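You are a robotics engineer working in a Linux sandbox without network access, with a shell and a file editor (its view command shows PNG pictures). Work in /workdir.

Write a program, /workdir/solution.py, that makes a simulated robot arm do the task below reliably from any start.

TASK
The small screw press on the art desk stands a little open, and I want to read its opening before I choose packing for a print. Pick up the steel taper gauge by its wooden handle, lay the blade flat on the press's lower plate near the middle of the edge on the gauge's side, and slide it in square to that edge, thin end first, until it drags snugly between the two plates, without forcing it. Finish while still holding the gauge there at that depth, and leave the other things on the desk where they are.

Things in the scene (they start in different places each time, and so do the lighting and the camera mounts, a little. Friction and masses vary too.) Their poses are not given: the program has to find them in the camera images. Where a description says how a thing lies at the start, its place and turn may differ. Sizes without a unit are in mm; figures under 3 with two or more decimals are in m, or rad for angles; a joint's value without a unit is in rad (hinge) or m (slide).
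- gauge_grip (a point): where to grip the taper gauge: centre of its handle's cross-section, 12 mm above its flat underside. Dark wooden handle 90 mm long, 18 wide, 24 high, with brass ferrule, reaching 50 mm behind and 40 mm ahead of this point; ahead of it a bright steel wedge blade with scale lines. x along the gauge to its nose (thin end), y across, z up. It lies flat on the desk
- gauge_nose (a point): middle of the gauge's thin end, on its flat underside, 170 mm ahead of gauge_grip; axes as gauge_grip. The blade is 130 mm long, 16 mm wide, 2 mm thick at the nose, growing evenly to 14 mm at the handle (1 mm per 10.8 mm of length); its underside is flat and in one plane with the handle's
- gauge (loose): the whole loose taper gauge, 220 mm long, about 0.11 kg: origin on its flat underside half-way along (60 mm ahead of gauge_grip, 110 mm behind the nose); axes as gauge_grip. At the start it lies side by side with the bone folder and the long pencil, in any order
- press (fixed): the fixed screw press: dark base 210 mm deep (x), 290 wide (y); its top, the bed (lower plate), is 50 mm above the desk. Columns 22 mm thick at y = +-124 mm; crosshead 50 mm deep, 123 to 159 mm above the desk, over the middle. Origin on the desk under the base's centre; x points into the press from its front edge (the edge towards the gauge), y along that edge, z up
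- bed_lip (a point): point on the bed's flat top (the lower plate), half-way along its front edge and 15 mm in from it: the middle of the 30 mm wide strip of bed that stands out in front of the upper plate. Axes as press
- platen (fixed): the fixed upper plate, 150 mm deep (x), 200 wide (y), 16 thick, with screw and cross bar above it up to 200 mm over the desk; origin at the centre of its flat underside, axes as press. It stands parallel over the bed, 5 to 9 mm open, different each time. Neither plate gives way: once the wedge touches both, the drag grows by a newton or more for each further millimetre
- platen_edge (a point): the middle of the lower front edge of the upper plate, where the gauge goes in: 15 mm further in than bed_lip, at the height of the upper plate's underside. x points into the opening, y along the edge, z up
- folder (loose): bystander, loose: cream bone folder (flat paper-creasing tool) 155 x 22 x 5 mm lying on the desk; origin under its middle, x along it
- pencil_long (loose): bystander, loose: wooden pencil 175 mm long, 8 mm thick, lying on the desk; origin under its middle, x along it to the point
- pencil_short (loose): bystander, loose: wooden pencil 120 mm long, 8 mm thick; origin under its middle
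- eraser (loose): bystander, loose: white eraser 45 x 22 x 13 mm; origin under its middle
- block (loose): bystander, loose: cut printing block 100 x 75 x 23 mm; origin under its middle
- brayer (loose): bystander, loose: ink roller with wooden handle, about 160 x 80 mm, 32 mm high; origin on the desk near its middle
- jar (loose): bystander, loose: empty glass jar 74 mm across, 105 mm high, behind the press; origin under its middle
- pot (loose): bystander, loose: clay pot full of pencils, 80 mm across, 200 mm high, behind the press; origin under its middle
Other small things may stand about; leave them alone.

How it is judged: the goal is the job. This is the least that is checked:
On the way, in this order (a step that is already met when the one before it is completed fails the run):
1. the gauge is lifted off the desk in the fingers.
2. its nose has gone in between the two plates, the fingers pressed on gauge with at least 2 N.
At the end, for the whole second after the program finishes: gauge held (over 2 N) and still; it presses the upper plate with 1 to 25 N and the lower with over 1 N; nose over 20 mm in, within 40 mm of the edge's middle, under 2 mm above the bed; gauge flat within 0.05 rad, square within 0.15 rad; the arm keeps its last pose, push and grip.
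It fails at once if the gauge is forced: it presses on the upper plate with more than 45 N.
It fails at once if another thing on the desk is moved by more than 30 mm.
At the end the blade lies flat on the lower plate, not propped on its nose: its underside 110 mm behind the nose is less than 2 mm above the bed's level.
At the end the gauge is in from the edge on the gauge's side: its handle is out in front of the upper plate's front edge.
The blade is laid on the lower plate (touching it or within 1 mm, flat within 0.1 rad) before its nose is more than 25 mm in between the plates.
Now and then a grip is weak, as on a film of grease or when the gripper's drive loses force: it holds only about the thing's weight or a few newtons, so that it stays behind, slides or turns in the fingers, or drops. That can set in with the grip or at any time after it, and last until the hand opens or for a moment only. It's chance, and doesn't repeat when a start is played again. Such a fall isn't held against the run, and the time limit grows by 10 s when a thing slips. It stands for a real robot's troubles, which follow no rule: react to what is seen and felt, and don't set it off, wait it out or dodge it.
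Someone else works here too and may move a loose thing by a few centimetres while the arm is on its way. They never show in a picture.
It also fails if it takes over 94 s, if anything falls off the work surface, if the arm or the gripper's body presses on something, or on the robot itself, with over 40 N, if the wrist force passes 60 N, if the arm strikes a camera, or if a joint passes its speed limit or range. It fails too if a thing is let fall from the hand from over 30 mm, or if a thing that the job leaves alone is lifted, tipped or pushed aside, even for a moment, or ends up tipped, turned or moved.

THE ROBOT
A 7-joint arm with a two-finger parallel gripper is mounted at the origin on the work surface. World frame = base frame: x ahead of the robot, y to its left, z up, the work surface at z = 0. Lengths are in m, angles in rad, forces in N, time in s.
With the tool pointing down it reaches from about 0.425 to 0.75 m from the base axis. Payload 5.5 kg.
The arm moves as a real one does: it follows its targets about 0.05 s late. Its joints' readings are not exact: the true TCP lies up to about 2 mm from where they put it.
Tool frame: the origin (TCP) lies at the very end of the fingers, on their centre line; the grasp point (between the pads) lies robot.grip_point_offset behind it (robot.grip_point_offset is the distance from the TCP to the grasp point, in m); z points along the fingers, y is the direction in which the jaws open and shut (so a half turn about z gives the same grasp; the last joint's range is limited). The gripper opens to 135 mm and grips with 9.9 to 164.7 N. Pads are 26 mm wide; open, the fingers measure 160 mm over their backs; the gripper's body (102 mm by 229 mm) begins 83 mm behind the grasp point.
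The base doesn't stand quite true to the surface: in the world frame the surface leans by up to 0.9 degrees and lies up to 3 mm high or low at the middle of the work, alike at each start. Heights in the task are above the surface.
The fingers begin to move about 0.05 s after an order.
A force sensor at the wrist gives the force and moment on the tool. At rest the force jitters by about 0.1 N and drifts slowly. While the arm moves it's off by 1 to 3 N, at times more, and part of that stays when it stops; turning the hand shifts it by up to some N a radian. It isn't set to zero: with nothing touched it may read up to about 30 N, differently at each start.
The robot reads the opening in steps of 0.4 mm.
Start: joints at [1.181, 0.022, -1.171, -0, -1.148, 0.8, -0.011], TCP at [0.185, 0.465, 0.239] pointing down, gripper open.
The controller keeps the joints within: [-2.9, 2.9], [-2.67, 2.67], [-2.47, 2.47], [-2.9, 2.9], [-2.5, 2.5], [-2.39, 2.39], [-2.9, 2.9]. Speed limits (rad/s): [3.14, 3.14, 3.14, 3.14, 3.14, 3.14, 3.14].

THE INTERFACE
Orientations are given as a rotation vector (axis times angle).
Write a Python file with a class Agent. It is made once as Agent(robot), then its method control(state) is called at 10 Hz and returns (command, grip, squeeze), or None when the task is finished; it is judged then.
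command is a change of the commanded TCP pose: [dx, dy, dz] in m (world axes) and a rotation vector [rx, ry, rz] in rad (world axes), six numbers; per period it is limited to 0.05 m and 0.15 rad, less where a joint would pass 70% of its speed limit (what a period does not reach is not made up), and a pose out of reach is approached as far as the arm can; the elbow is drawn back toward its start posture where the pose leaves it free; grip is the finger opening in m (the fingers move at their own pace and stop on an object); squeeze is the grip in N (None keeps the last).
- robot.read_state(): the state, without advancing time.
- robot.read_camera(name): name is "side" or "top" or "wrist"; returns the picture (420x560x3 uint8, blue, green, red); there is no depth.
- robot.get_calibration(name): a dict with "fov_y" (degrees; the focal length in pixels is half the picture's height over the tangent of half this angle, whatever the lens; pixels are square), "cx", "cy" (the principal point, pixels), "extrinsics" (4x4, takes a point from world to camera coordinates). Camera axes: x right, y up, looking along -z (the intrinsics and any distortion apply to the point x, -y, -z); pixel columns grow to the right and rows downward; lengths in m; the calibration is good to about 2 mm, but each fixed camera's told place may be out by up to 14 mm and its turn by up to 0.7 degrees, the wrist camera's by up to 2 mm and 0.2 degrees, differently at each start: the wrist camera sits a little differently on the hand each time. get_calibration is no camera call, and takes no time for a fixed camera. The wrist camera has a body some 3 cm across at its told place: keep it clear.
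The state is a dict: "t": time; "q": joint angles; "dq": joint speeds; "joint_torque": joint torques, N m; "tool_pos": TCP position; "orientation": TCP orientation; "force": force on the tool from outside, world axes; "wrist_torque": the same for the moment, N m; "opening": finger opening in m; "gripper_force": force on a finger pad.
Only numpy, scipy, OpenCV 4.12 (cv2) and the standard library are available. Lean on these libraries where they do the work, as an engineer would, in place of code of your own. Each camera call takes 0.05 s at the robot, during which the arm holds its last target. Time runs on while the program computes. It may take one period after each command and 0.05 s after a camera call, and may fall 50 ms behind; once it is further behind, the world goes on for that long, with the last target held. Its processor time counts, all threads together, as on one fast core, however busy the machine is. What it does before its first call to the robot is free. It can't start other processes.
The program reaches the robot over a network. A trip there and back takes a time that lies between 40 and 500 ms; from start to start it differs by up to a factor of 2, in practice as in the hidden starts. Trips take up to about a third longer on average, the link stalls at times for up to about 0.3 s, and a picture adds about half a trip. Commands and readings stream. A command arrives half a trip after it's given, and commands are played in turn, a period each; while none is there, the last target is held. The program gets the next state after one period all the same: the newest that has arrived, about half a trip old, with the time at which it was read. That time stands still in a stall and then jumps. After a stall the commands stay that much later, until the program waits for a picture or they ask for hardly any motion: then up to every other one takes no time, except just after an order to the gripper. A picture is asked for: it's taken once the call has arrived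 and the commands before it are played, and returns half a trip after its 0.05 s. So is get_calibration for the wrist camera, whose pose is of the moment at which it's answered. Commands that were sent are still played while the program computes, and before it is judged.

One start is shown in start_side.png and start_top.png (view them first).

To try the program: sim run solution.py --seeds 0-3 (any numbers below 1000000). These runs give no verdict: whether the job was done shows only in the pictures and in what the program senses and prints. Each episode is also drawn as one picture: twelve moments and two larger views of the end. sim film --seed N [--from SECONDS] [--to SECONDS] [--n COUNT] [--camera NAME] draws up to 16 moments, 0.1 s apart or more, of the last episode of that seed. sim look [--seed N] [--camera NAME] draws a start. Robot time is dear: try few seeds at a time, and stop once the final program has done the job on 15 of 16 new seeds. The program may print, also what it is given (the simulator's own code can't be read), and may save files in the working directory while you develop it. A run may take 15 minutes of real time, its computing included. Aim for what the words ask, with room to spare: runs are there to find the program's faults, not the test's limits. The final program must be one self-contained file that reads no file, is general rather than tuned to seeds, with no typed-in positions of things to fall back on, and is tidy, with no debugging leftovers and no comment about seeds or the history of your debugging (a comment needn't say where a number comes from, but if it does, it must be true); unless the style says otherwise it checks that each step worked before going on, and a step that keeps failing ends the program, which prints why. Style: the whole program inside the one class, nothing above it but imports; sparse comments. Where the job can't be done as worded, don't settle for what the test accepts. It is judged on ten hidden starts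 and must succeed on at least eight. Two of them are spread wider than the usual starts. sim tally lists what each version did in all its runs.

View /workdir/start_side.png

View /workdir/start_top.png

```bash
cd /workdir; ls -la; sim --help; sim run --help; sim look --help; sim film --help; nproc; python3 -V
```

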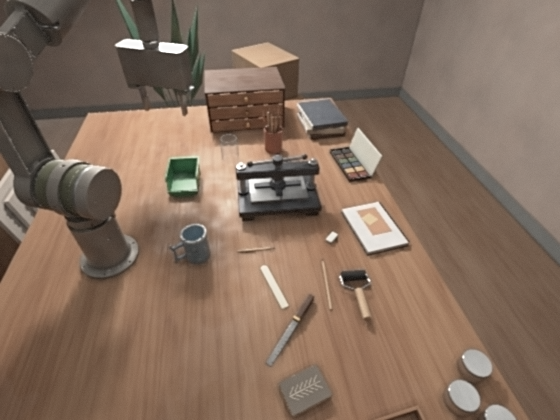

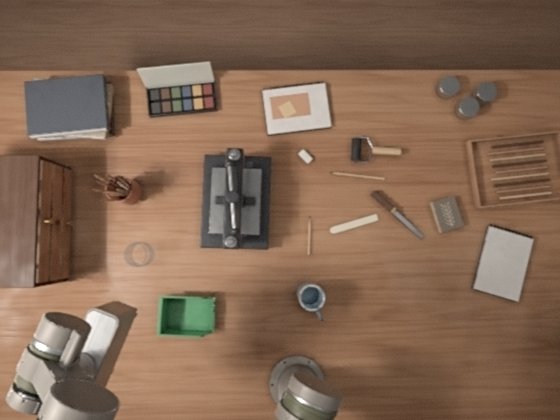

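```text
total 596
drwxr-xr-x  3 agent agent   4096 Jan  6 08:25 .
drwxr-xr-x 23 root  root    4096 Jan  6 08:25 ..
drwxr-xr-x  2 agent agent   4096 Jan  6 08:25 pics
-rw-r--r--  1 agent agent 300450 Jan  1  1970 start_side.png
-rw-r--r--  1 agent agent 292912 Jan  1  1970 start_top.png
usage: sim [-h] {run,look,film,tally} ...

positional arguments:
  {run,look,film,tally}

options:
  -h, --help            show this help message and exit
usage: sim run [-h] [--seeds SEEDS] [--film] program

positional arguments:
  program

options:
  -h, --help     show this help message and exit
  --seeds SEEDS
  --film
usage: sim look [-h] [--seed SEED] [--camera CAMERA]

options:
  -h, --help       show this help message and exit
  --seed SEED
  --camera CAMERA
usage: sim film [-h] [--seed SEED] [--from START] [--to STOP] [--n N]
                [--camera CAMERA]

options:
  -h, --help       show this help message and exit
  --seed SEED
  --from START
  --to STOP
  --n N
  --camera CAMERA
4
Python 3.13.15
```

```bash
cd /workdir; for s in 0 1 2 3 4 5 6 7; do sim look --seed $s --camera top; done; sim look --seed 0 --camera wrist; sim look --seed 0; ls pics; sim tally
```

```text
picture: /workdir/pics/look_1.png
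picture: /workdir/pics/look_2.png
picture: /workdir/pics/look_3.png
picture: /workdir/pics/look_4.png
picture: /workdir/pics/look_5.png
picture: /workdir/pics/look_6.png
picture: /workdir/pics/look_7.png
picture: /workdir/pics/look_8.png
picture: /workdir/pics/look_9.png
picture: /workdir/pics/look_10.png
look_1.png
look_10.png
look_2.png
look_3.png
look_4.png
look_5.png
look_6.png
look_7.png
look_8.png
look_9.png
no runs yet
```

```bash
cd /workdir; python3 -c "
import cv2,numpy as np
im=[cv2.imread(f'pics/look_{i}.png') for i in range(1,11)]
print([i.shape for i in im])
cv2.imwrite('m.png',np.vstack([np.hstack(im[0:3]),np.hstack(im[3:6]),np.hstack(im[6:9])]))
"
```

View /workdir/m.png

```text
[(420, 560, 3), (420, 560, 3), (420, 560, 3), (420, 560, 3), (420, 560, 3), (420, 560, 3), (420, 560, 3), (420, 560, 3), (420, 560, 3), (420, 560, 3)]
```

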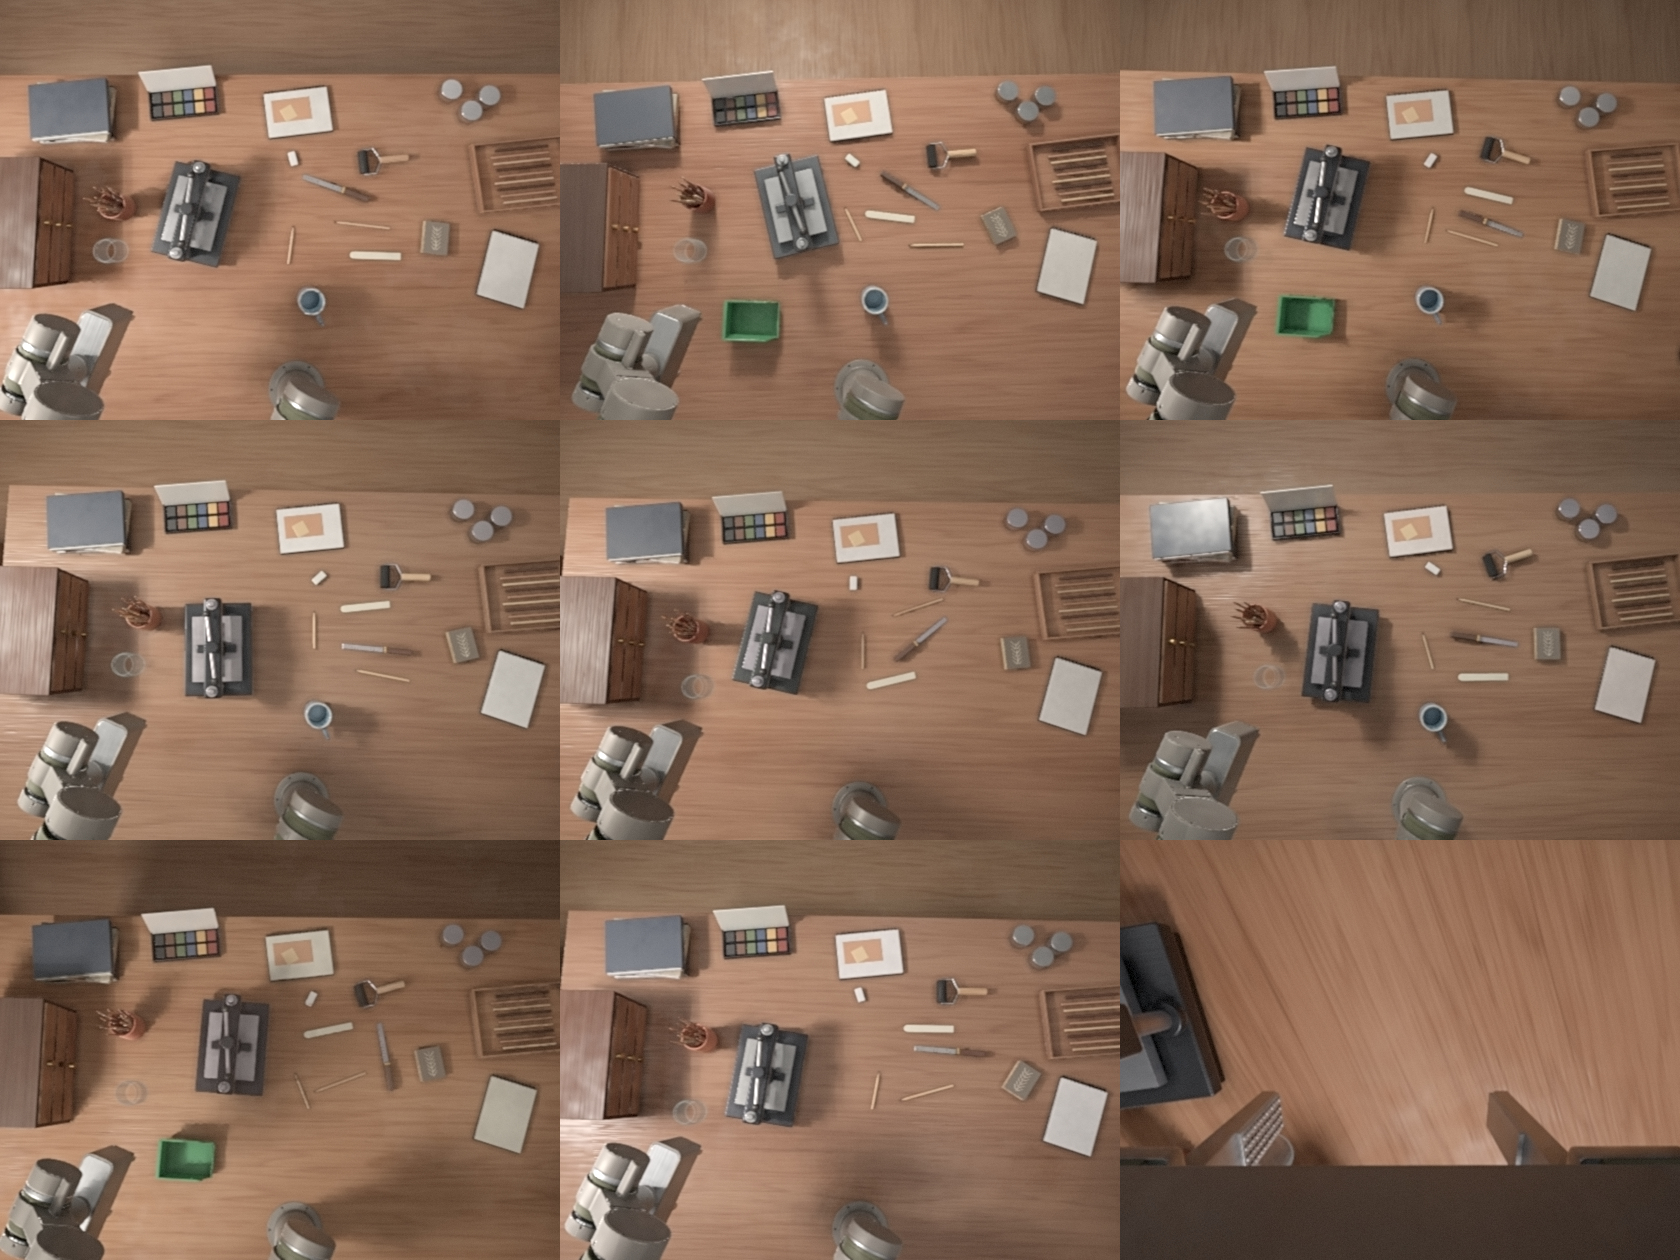

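```bash
cd /workdir; mkdir -p d; cat > probe.py <<'E'
import numpy as np, cv2, pickle, time
from scipy.spatial.transform import Rotation as R
np.set_printoptions(precision=4,suppress=True,linewidth=150)
class Agent:
    def __init__(s,robot):
        s.r=robot; print([a for a in dir(robot) if not a.startswith('_')], robot.grip_point_offset)
        print(robot.read_state())
        for n in ('top','side','wrist'): print(n,robot.get_calibration(n))
        st=robot.read_state(); 
        T=np.eye(4);T[:3,:3]=R.from_rotvec(st['orientation']).as_matrix();T[:3,3]=st['tool_pos']
        print(T); print(np.linalg.inv(T)@np.linalg.inv(robot.get_calibration('wrist')['extrinsics']))
    def control(s,st): return None
E
sim run probe.py --seeds 0
```

```text
seed 0: ran (2.13 s)
  peaks (forces smoothed over 0.04 s; joint_speed as a share of its limit): {'wrist_N': 0.04, 'joint_speed': 0.0}
  printed:
    ['IKError', 'get_calibration', 'grip_point_offset', 'read_camera', 'read_state'] 0.0115
    {'t': 0.0, 'q': array([ 1.1806,  0.023 , -1.1716,  0.0001, -1.1482,  0.8002, -0.0114]), 'dq': array([-0.0008, -0.0004, -0.0011, -0.0002,  0.0006,  0.001 ,  0.0002]), 'joint_torque': array([ -0.4395, -52.5943,  47.175 ,  -2.3115,   4.0914,  -0.0222,   0.0589]), 'tool_pos': array([0.1847, 0.4642, 0.238 ]), 'orientation': array([ 1.7629, -2.599 ,  0.001 ]), 'force': array([  4.1223,   7.6832, -12.854 ]), 'wrist_torque': array([ 0.3373, -0.0446,  0.0802]), 'gripper_force': 0.0, 'opening': 0.135343}
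    top {'fov_y': 51.22170397889898, 'cx': 279.92945198975247, 'cy': 205.4809821081983, 'extrinsics': array([[-0.013 , -0.9999, -0.0013,  0.057 ],
           [ 0.9951, -0.0131,  0.0983, -0.5672],
           [-0.0983,  0.    ,  0.9952, -1.3451],
           [ 0.    ,  0.    ,  0.    ,  1.    ]])}
    side {'fov_y': 63.70016083246821, 'cx': 281.27657329459, 'cy': 206.39871873105437, 'extrinsics': array([[ 0.982 , -0.1889, -0.009 , -0.5375],
           [ 0.1338,  0.6605,  0.7388, -0.1566],
           [-0.1336, -0.7267,  0.6739, -1.0688],
           [ 0.    ,  0.    ,  0.    ,  1.    ]])}
    wrist {'fov_y': 66.73627596302956, 'cx': 277.0157410764703, 'cy': 220.04173736077504, 'extrinsics': array([[-0.9291,  0.3698, -0.0005, -0.01  ],
           [-0.3549, -0.892 , -0.2801,  0.5165],
           [-0.104 , -0.2601,  0.96  , -0.2993],
           [ 0.    ,  0.    ,  0.    ,  1.    ]])}
    [[-0.3698 -0.9291 -0.0006  0.1847]
     [-0.9291  0.3698 -0.0012  0.4642]
     [ 0.0013  0.0001 -1.      0.238 ]
     [ 0.      0.      0.      1.    ]]
    [[-0.0001  0.9596  0.2814  0.0879]
     [ 1.     -0.0001  0.0006  0.0102]
     [ 0.0006  0.2814 -0.9596 -0.1939]
     [ 0.      0.      0.      1.    ]]
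1 run
```

```bash
cd /workdir; cat > probe.py <<'E'
import numpy as np, cv2, pickle, time
from scipy.spatial.transform import Rotation as R
np.set_printoptions(precision=4,suppress=True,linewidth=150)
class Agent:
    def __init__(s,robot):
        s.r=robot; s.g=s.main(); s.log=[]; s.pics=[]; s.grip=0.135
    def control(s,st):
        s.st=st; s.log.append(st)
        c=next(s.g,None)
        if c is None:
            pickle.dump((s.log,s.pics),open('d/probe_%d.pkl'%(time.time()*10%1e7),'wb')); return None
        return c,s.grip,40
    def rot(s,yaw): return R.from_euler('z',yaw)*R.from_euler('x',np.pi)
    def go(s,p,psi,v=0.25):
        a=np.array([np.hypot(*s.p[:2]),np.arctan2(s.p[1],s.p[0]),s.p[2],s.psi]); b=np.array([np.hypot(*p[:2]),np.arctan2(p[1],p[0]),p[2],psi])
        n=int(np.ceil(15*max(np.linalg.norm((b-a)[:3]*[1,.55,1])/v,abs(b-a)[3]/1.0,0.3)))
        for i in range(1,n+1):
            u=i/n;u=u*u*(3-2*u);c=a+(b-a)*u
            q=np.array([c[0]*np.cos(c[1]),c[0]*np.sin(c[1]),c[2]]);Q=s.rot(c[1]+c[3])
            yield np.r_[q-s.p,(Q*s.R.inv()).as_rotvec()]
            s.p,s.R=q,Q
        s.psi=psi
    def wait(s,n):
        for i in range(n): yield np.zeros(6)
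    def pic(s,n='wrist'):
        t0=s.st['t'];im=s.r.read_camera(n);st=s.r.read_state();c=s.r.get_calibration(n)
        s.pics.append((n,im,st,c))
        T=np.eye(4);T[:3,:3]=R.from_rotvec(st['orientation']).as_matrix();T[:3,3]=st['tool_pos']
        if n=='wrist':
            X=np.linalg.inv(T)@np.linalg.inv(c['extrinsics'])
            print(t0,st['t'],s.r.read_state()['t'],st['tool_pos']-s.p,(R.from_rotvec(st['orientation'])*s.R.inv()).as_rotvec(),X[:3,3],X[:3,2],st['q'],st['force'],st['wrist_torque'])
    def main(s):
        s.p=s.st['tool_pos'].copy();s.R=R.from_rotvec(s.st['orientation']);s.psi=np.pi
        s.pic('top');s.pic('side');s.pic()
        for p,psi in [((.52,.2,.28),1.2),((.52,.08,.24),1.45),((.52,.03,.12),1.5),((.55,-.2,.25),2),((.55,-.2,.25),3.3),((.6,-.13,.12),1.6)]:
            yield from s.go(np.array(p),psi); yield from s.wait(3); s.pic()
        s.grip=0.0
        yield from s.wait(15); s.pic()
E
sim run probe.py --seeds 0-1; ls d
```

```text
seed 0: ran (25.16 s)
  peaks (forces smoothed over 0.04 s; joint_speed as a share of its limit): {'wrist_N': 3.85, 'joint_speed': 0.33}
  printed:
    0.0 1.6417 2.0667 [-0. -0. -0.] [-0.  0.  0.] [ 0.0879  0.0102 -0.1939] [ 0.2814  0.0006 -0.9596] [ 1.1806  0.023  -1.1716  0.0001 -1.1482  0.8002 -0.0114] [  4.2179   7.5891 -12.8612] [ 0.3417 -0.043   0.0844]
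    5.2833 6.1167 6.475 [0.0001 0.0005 0.0006] [-0.0011  0.      0.0005] [ 0.0878  0.0103 -0.1939] [ 0.2818  0.0006 -0.9595] [ 0.3588  0.2039 -0.9109 -0.0011 -1.0571  0.9701  1.9322] [  4.0443   5.9902 -13.2525] [ 0.2014 -0.2761 -0.0698]
    7.55 8.2083 8.65 [ 0.0003 -0.0004  0.0006] [-0.0015  0.0001 -0.0012] [ 0.0879  0.0101 -0.1939] [ 0.2814  0.0005 -0.9596] [ 0.1426  0.0952 -1.0994 -0.0016 -1.1083  0.839   1.6822] [  4.3209   6.2124 -12.819 ] [ 0.2255 -0.274  -0.0696]
    9.775 10.4333 10.8417 [0.     0.0002 0.0003] [-0.0016  0.0002  0.    ] [ 0.0879  0.0103 -0.194 ] [ 0.2814  0.0004 -0.9596] [ 0.0487  0.0671 -1.3732 -0.0016 -1.0862  0.6155  1.6324] [  4.0277   5.7116 -12.7982] [ 0.2071 -0.2563 -0.0635]
    12.775 13.4 13.775 [ 0.0002 -0.0001  0.0008] [-0.0018 -0.0005 -0.0002] [ 0.088   0.0102 -0.1939] [ 0.2814  0.0006 -0.9596] [-0.3571  0.2657 -0.9078 -0.0016 -1.0209  0.9461  1.1329] [  4.1751   5.7201 -12.8032] [ 0.2158 -0.2636 -0.0606]
    16.0 16.75 17.1417 [ 0.0001  0.0004 -0.0005] [0.0005 0.0007 0.0002] [ 0.088   0.01   -0.1938] [ 0.281   0.0006 -0.9597] [-0.3579  0.2657 -0.9112  0.0002 -1.0176  0.9479 -0.1677] [  4.7122   7.1607 -12.9752] [ 0.3737 -0.2137  0.0044]
    19.975 20.725 21.0833 [0.0004 0.0011 0.0004] [ 0.0002 -0.0002  0.0005] [ 0.088   0.0103 -0.1939] [ 0.2814  0.0007 -0.9596] [-0.221   0.3269 -1.1022  0.0002 -0.9658  0.7467  1.5335] [  4.1047   5.8202 -13.0441] [ 0.1855 -0.258  -0.0732]
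    22.5667 23.2083 23.6583 [-0.0001  0.0003  0.0001] [-0.0013  0.0012 -0.0005] [ 0.0879  0.0103 -0.1941] [ 0.2814  0.0004 -0.9596] [-0.2209  0.3282 -1.1007 -0.0015 -0.9689  0.7447  1.5343] [  3.8997   6.2391 -12.9435] [ 0.1907 -0.2551 -0.0741]
seed 1: ran (22.87 s)
  peaks (forces smoothed over 0.04 s; joint_speed as a share of its limit): {'wrist_N': 4.23, 'joint_speed': 0.32}
  printed:
    0.0 1.15 1.525 [-0.  0.  0.] [0. 0. 0.] [ 0.0879  0.0102 -0.1939] [ 0.2814  0.0006 -0.9596] [ 1.1806  0.023  -1.1716  0.0001 -1.1481  0.8002 -0.0114] [ 1.082  -7.4214 -3.2789] [ 0.0035 -0.0471  0.0898]
    4.8167 5.3417 5.6167 [-0.0001  0.0011  0.0006] [-0.      0.0003  0.0008] [ 0.0874  0.0104 -0.1938] [ 0.2828  0.0005 -0.9592] [ 0.3587  0.2039 -0.9109  0.0001 -1.0572  0.97    1.9324] [ 0.2904 -6.298  -2.918 ] [-0.0308  0.0043 -0.0365]
    6.725 7.2333 7.5167 [ 0.0003 -0.0004  0.0006] [-0.0015  0.0001 -0.001 ] [ 0.0879  0.0101 -0.1939] [ 0.2814  0.0005 -0.9596] [ 0.1426  0.0952 -1.0994 -0.0016 -1.1083  0.8389  1.6819] [ 0.5268 -6.3178 -3.2879] [-0.0404  0.0076 -0.0316]
    8.6 9.0667 9.4917 [-0.0001  0.0003  0.0003] [-0.0016  0.0005  0.0003] [ 0.0877  0.0104 -0.194 ] [ 0.2813  0.0002 -0.9596] [ 0.049   0.0671 -1.3731 -0.0016 -1.0865  0.6155  1.6324] [ 0.0418 -6.2202 -3.3384] [-0.0413  0.0112 -0.0364]
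    11.4167 11.9417 12.2583 [ 0.0003 -0.0002  0.0008] [-0.0019 -0.0007 -0.0004] [ 0.0879  0.0102 -0.1939] [ 0.2814  0.0006 -0.9596] [-0.3572  0.2657 -0.9079 -0.0016 -1.0205  0.9461  1.1329] [ 0.5302 -6.729  -3.386 ] [-0.0444  0.005  -0.0295]
    14.5417 15.0417 15.3333 [ 0.0003  0.0008 -0.0003] [0.0004 0.0005 0.0008] [ 0.0881  0.0101 -0.1936] [ 0.2807  0.0005 -0.9598] [-0.3572  0.2657 -0.9108  0.0002 -1.0178  0.9479 -0.1675] [ 0.4312 -7.1386 -3.3218] [-0.0321 -0.032   0.1049]
    18.2417 18.7583 19.0417 [0.0004 0.0011 0.0005] [ 0.0002 -0.0001  0.0005] [ 0.088   0.0103 -0.1939] [ 0.2814  0.0007 -0.9596] [-0.221   0.3268 -1.1021  0.0002 -0.9659  0.7467  1.5336] [ 0.2853 -6.676  -3.252 ] [-0.0325  0.0167 -0.0577]
    20.5417 21.1167 21.4333 [ 0.0003  0.0002 -0.    ] [-0.0015  0.0004 -0.0005] [ 0.0879  0.0103 -0.1941] [ 0.2814  0.0003 -0.9596] [-0.2209  0.3282 -1.101  -0.0015 -0.9687  0.7438  1.5344] [ 0.1752 -6.8109 -3.6252] [-0.0458  0.0093 -0.0578]
seed 0 drawn, picture: /workdir/pics/film_3_0.png
seed 1 drawn, picture: /workdir/pics/film_3_1.png
2 run
probe_2240665.pkl
probe_2240675.pkl
```

```bash
cd /workdir; python3 -c "
import cv2,numpy as np,pickle,glob
for k,f in enumerate(sorted(glob.glob('d/probe*'))):
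    log,p=pickle.load(open(f,'rb'))
    im=[x[1] for x in p]
    im=im[1:2]+im[3:]+[im[0]]
    cv2.imwrite(f'm{k}.png',np.vstack([np.hstack(im[0:3]),np.hstack(im[3:6]),np.hstack(im[6:9])]))
    print({k:v for k,v in p[2][3].items() if k!='extrinsics'})
"
```

View /workdir/m0.png

View /workdir/m1.png

```text
{'fov_y': 66.73627596302956, 'cx': 277.0157410764703, 'cy': 220.04173736077504}
{'fov_y': 66.73627596302956, 'cx': 277.0157410764703, 'cy': 220.04173736077504}
```

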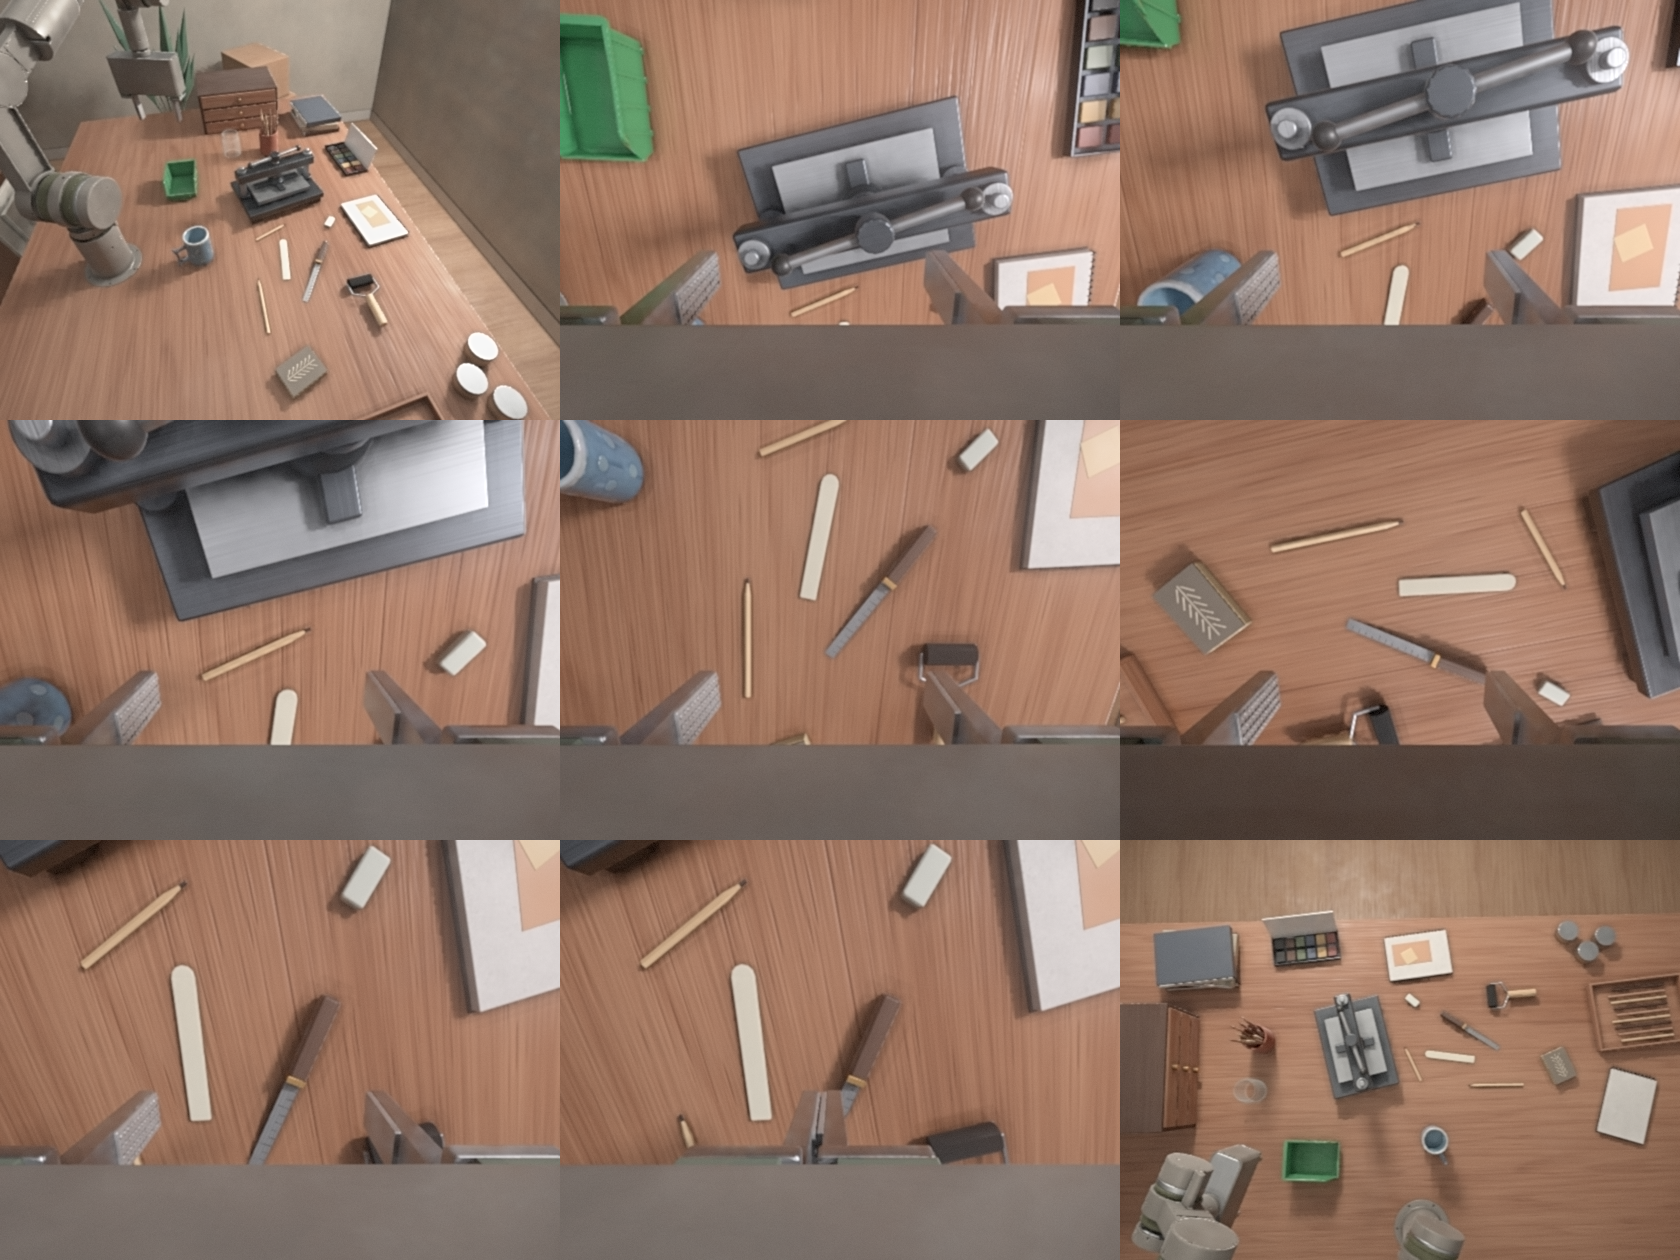

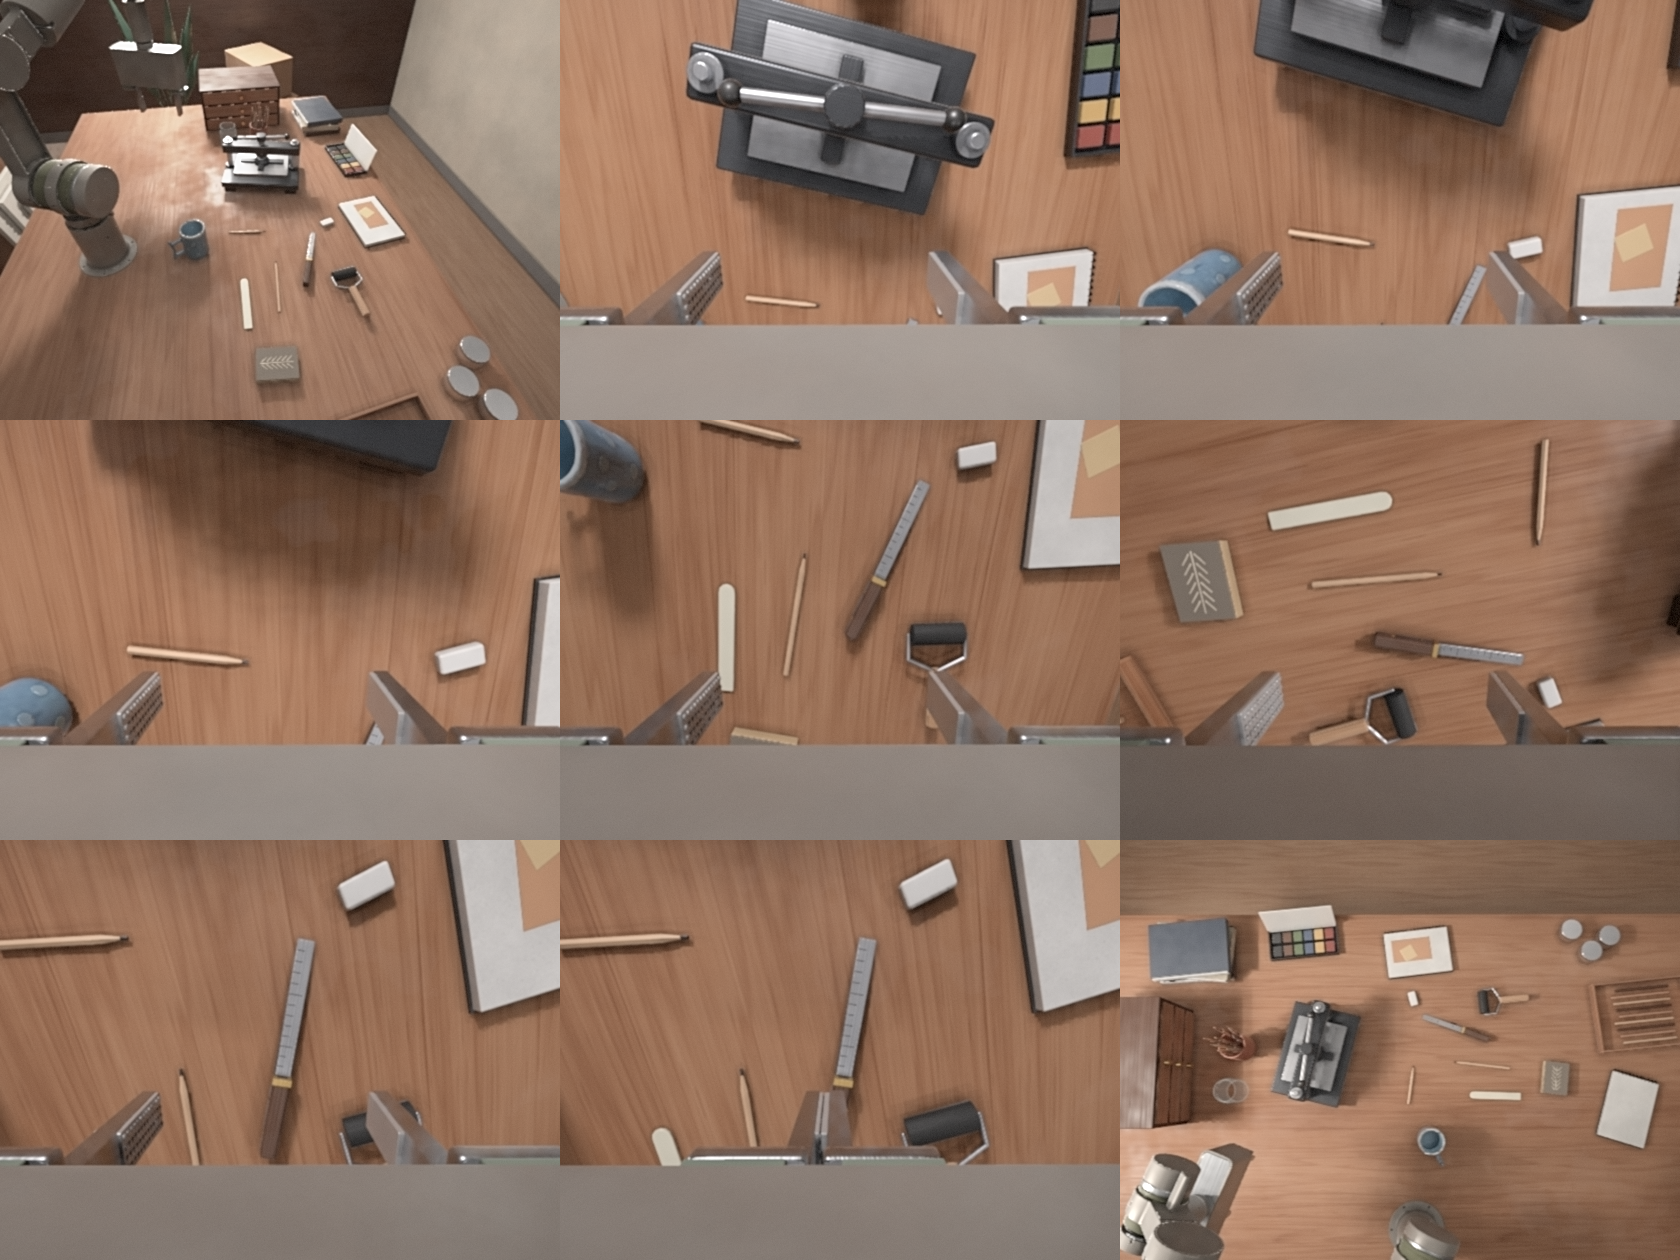

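```bash
cd /workdir; cat > t1.py <<'E'
import cv2,numpy as np,pickle,glob
fs=sorted(glob.glob('d/probe*'))
def proj(c,P):
    q=P@c['extrinsics'][:3,:3].T+c['extrinsics'][:3,3]; f=210/np.tan(np.radians(c['fov_y'])/2)
    return np.stack([c['cx']+f*q[...,0]/-q[...,2],c['cy']-f*q[...,1]/-q[...,2]],-1).astype(np.float32)
out=[]
for f in fs:
    log,p=pickle.load(open(f,'rb'))
    X,Y=np.meshgrid(np.arange(.9,.1,-.002),np.arange(.7,-.7,-.002),indexing='ij')
    im=cv2.remap(p[0][1],proj(p[0][3],np.dstack([X,Y,0*X])),None,cv2.INTER_LINEAR)
    im[::50]=255;im[:,::50]=255
    out.append(im)
cv2.imwrite('m.png',np.vstack(out))
log,p=pickle.load(open(fs[1],'rb'));log,q=pickle.load(open(fs[0],'rb'))
a=cv2.resize(p[8][1][80:330,220:360],None,fx=3,fy=3,interpolation=cv2.INTER_CUBIC)
b=cv2.resize(q[5][1][0:250,130:550],None,fx=3,fy=3,interpolation=cv2.INTER_CUBIC)
cv2.imwrite('m0.png',np.hstack([a,b]))
for l in log[::4]: print(np.round(l['t'],2),np.round(l['force'],2),np.round(l['wrist_torque'],3),np.round(l['opening'],4),round(l['gripper_force'],1))
E
python3 t1.py
```

View /workdir/m.png

View /workdir/m0.png

```text
0.0 [ 1.08 -7.5  -3.32] [ 0.007 -0.046  0.094] 0.1353 0.0
1.9 [ 1.25 -7.49 -3.23] [ 0.    -0.038  0.105] 0.135 0.0
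2.3 [ 1.51 -6.47 -2.96] [ 0.029 -0.031  0.102] 0.135 0.0
2.72 [ 0.82 -8.1  -3.14] [-0.014 -0.036  0.118] 0.135 0.0
3.12 [ 1.34 -7.47 -3.17] [-0.026 -0.038  0.118] 0.135 0.0
3.46 [ 0.24 -7.13 -2.77] [-0.038 -0.025  0.095] 0.135 0.0
3.9 [-0.46 -6.69 -3.75] [-0.053 -0.019  0.043] 0.135 0.0
4.32 [ 0.13 -6.52 -3.33] [-0.054  0.003 -0.   ] 0.135 0.0
4.69 [ 0.74 -7.19 -3.34] [-0.093 -0.002 -0.049] 0.135 0.0
5.92 [ 0.11 -6.47 -3.  ] [-0.031  0.009 -0.033] 0.135 0.0
6.32 [-0.14 -5.47 -3.43] [ 0.034  0.004 -0.037] 0.135 0.0
6.72 [ 0.04 -8.18 -3.67] [-0.18   0.01  -0.024] 0.135 0.0
7.91 [ 0.59 -6.32 -1.85] [-0.036 -0.017 -0.034] 0.135 0.0
8.32 [-0.04 -6.59 -3.18] [-0.036 -0.007 -0.032] 0.135 0.0
9.59 [ 0.15 -6.31 -3.18] [-0.034  0.004 -0.034] 0.135 0.0
9.99 [-0.14 -5.98 -4.74] [-0.008  0.041 -0.035] 0.135 0.0
10.41 [ 0.55 -6.63 -3.57] [-0.026 -0.004 -0.036] 0.135 0.0
10.82 [-0.09 -3.03 -4.91] [ 0.226 -0.014 -0.051] 0.135 0.0
11.22 [ 0.18 -6.83 -2.77] [-0.108  0.008 -0.024] 0.135 0.0
12.46 [ 0.4  -6.76 -3.4 ] [-0.04   0.007 -0.033] 0.135 0.0
12.85 [ 0.49 -6.23 -3.27] [-0.033  0.007 -0.025] 0.135 0.0
13.22 [ 0.59 -6.73 -2.71] [-0.04   0.008  0.01 ] 0.135 0.0
13.61 [ 0.19 -7.15 -3.45] [-0.044 -0.011  0.043] 0.135 0.0
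14.06 [ 0.34 -7.04 -3.19] [-0.033 -0.013  0.092] 0.135 0.0
14.46 [ 0.01 -6.76 -3.81] [-0.03  -0.032  0.118] 0.135 0.0
15.64 [ 0.16 -7.51 -3.49] [-0.042 -0.034  0.109] 0.135 0.0
16.01 [-0.18 -7.88 -2.86] [-0.04   0.021  0.111] 0.135 0.0
16.42 [ 0.55 -7.54 -3.  ] [-0.042 -0.024  0.084] 0.135 0.0
16.85 [ 0.64 -6.65 -3.72] [-0.042 -0.008  0.037] 0.135 0.0
17.2 [-0.02 -6.23 -4.03] [-0.045  0.005  0.007] 0.135 0.0
17.59 [ 0.34 -5.98 -3.46] [-0.031  0.    -0.039] 0.135 0.0
18.01 [-0.26 -6.48 -3.35] [-0.056  0.047 -0.059] 0.135 0.0
19.19 [ 0.39 -6.63 -3.21] [-0.034  0.016 -0.05 ] 0.135 0.0
19.61 [ 0.2  -6.76 -3.24] [-0.041  0.014 -0.06 ] 0.0965 0.0
20.0 [ 0.53 -6.63 -3.3 ] [-0.048 -0.018 -0.061] 0.0177 0.0
20.43 [ 0.16 -6.5  -3.63] [-0.043  0.018 -0.054] 0.0004 0.0
```

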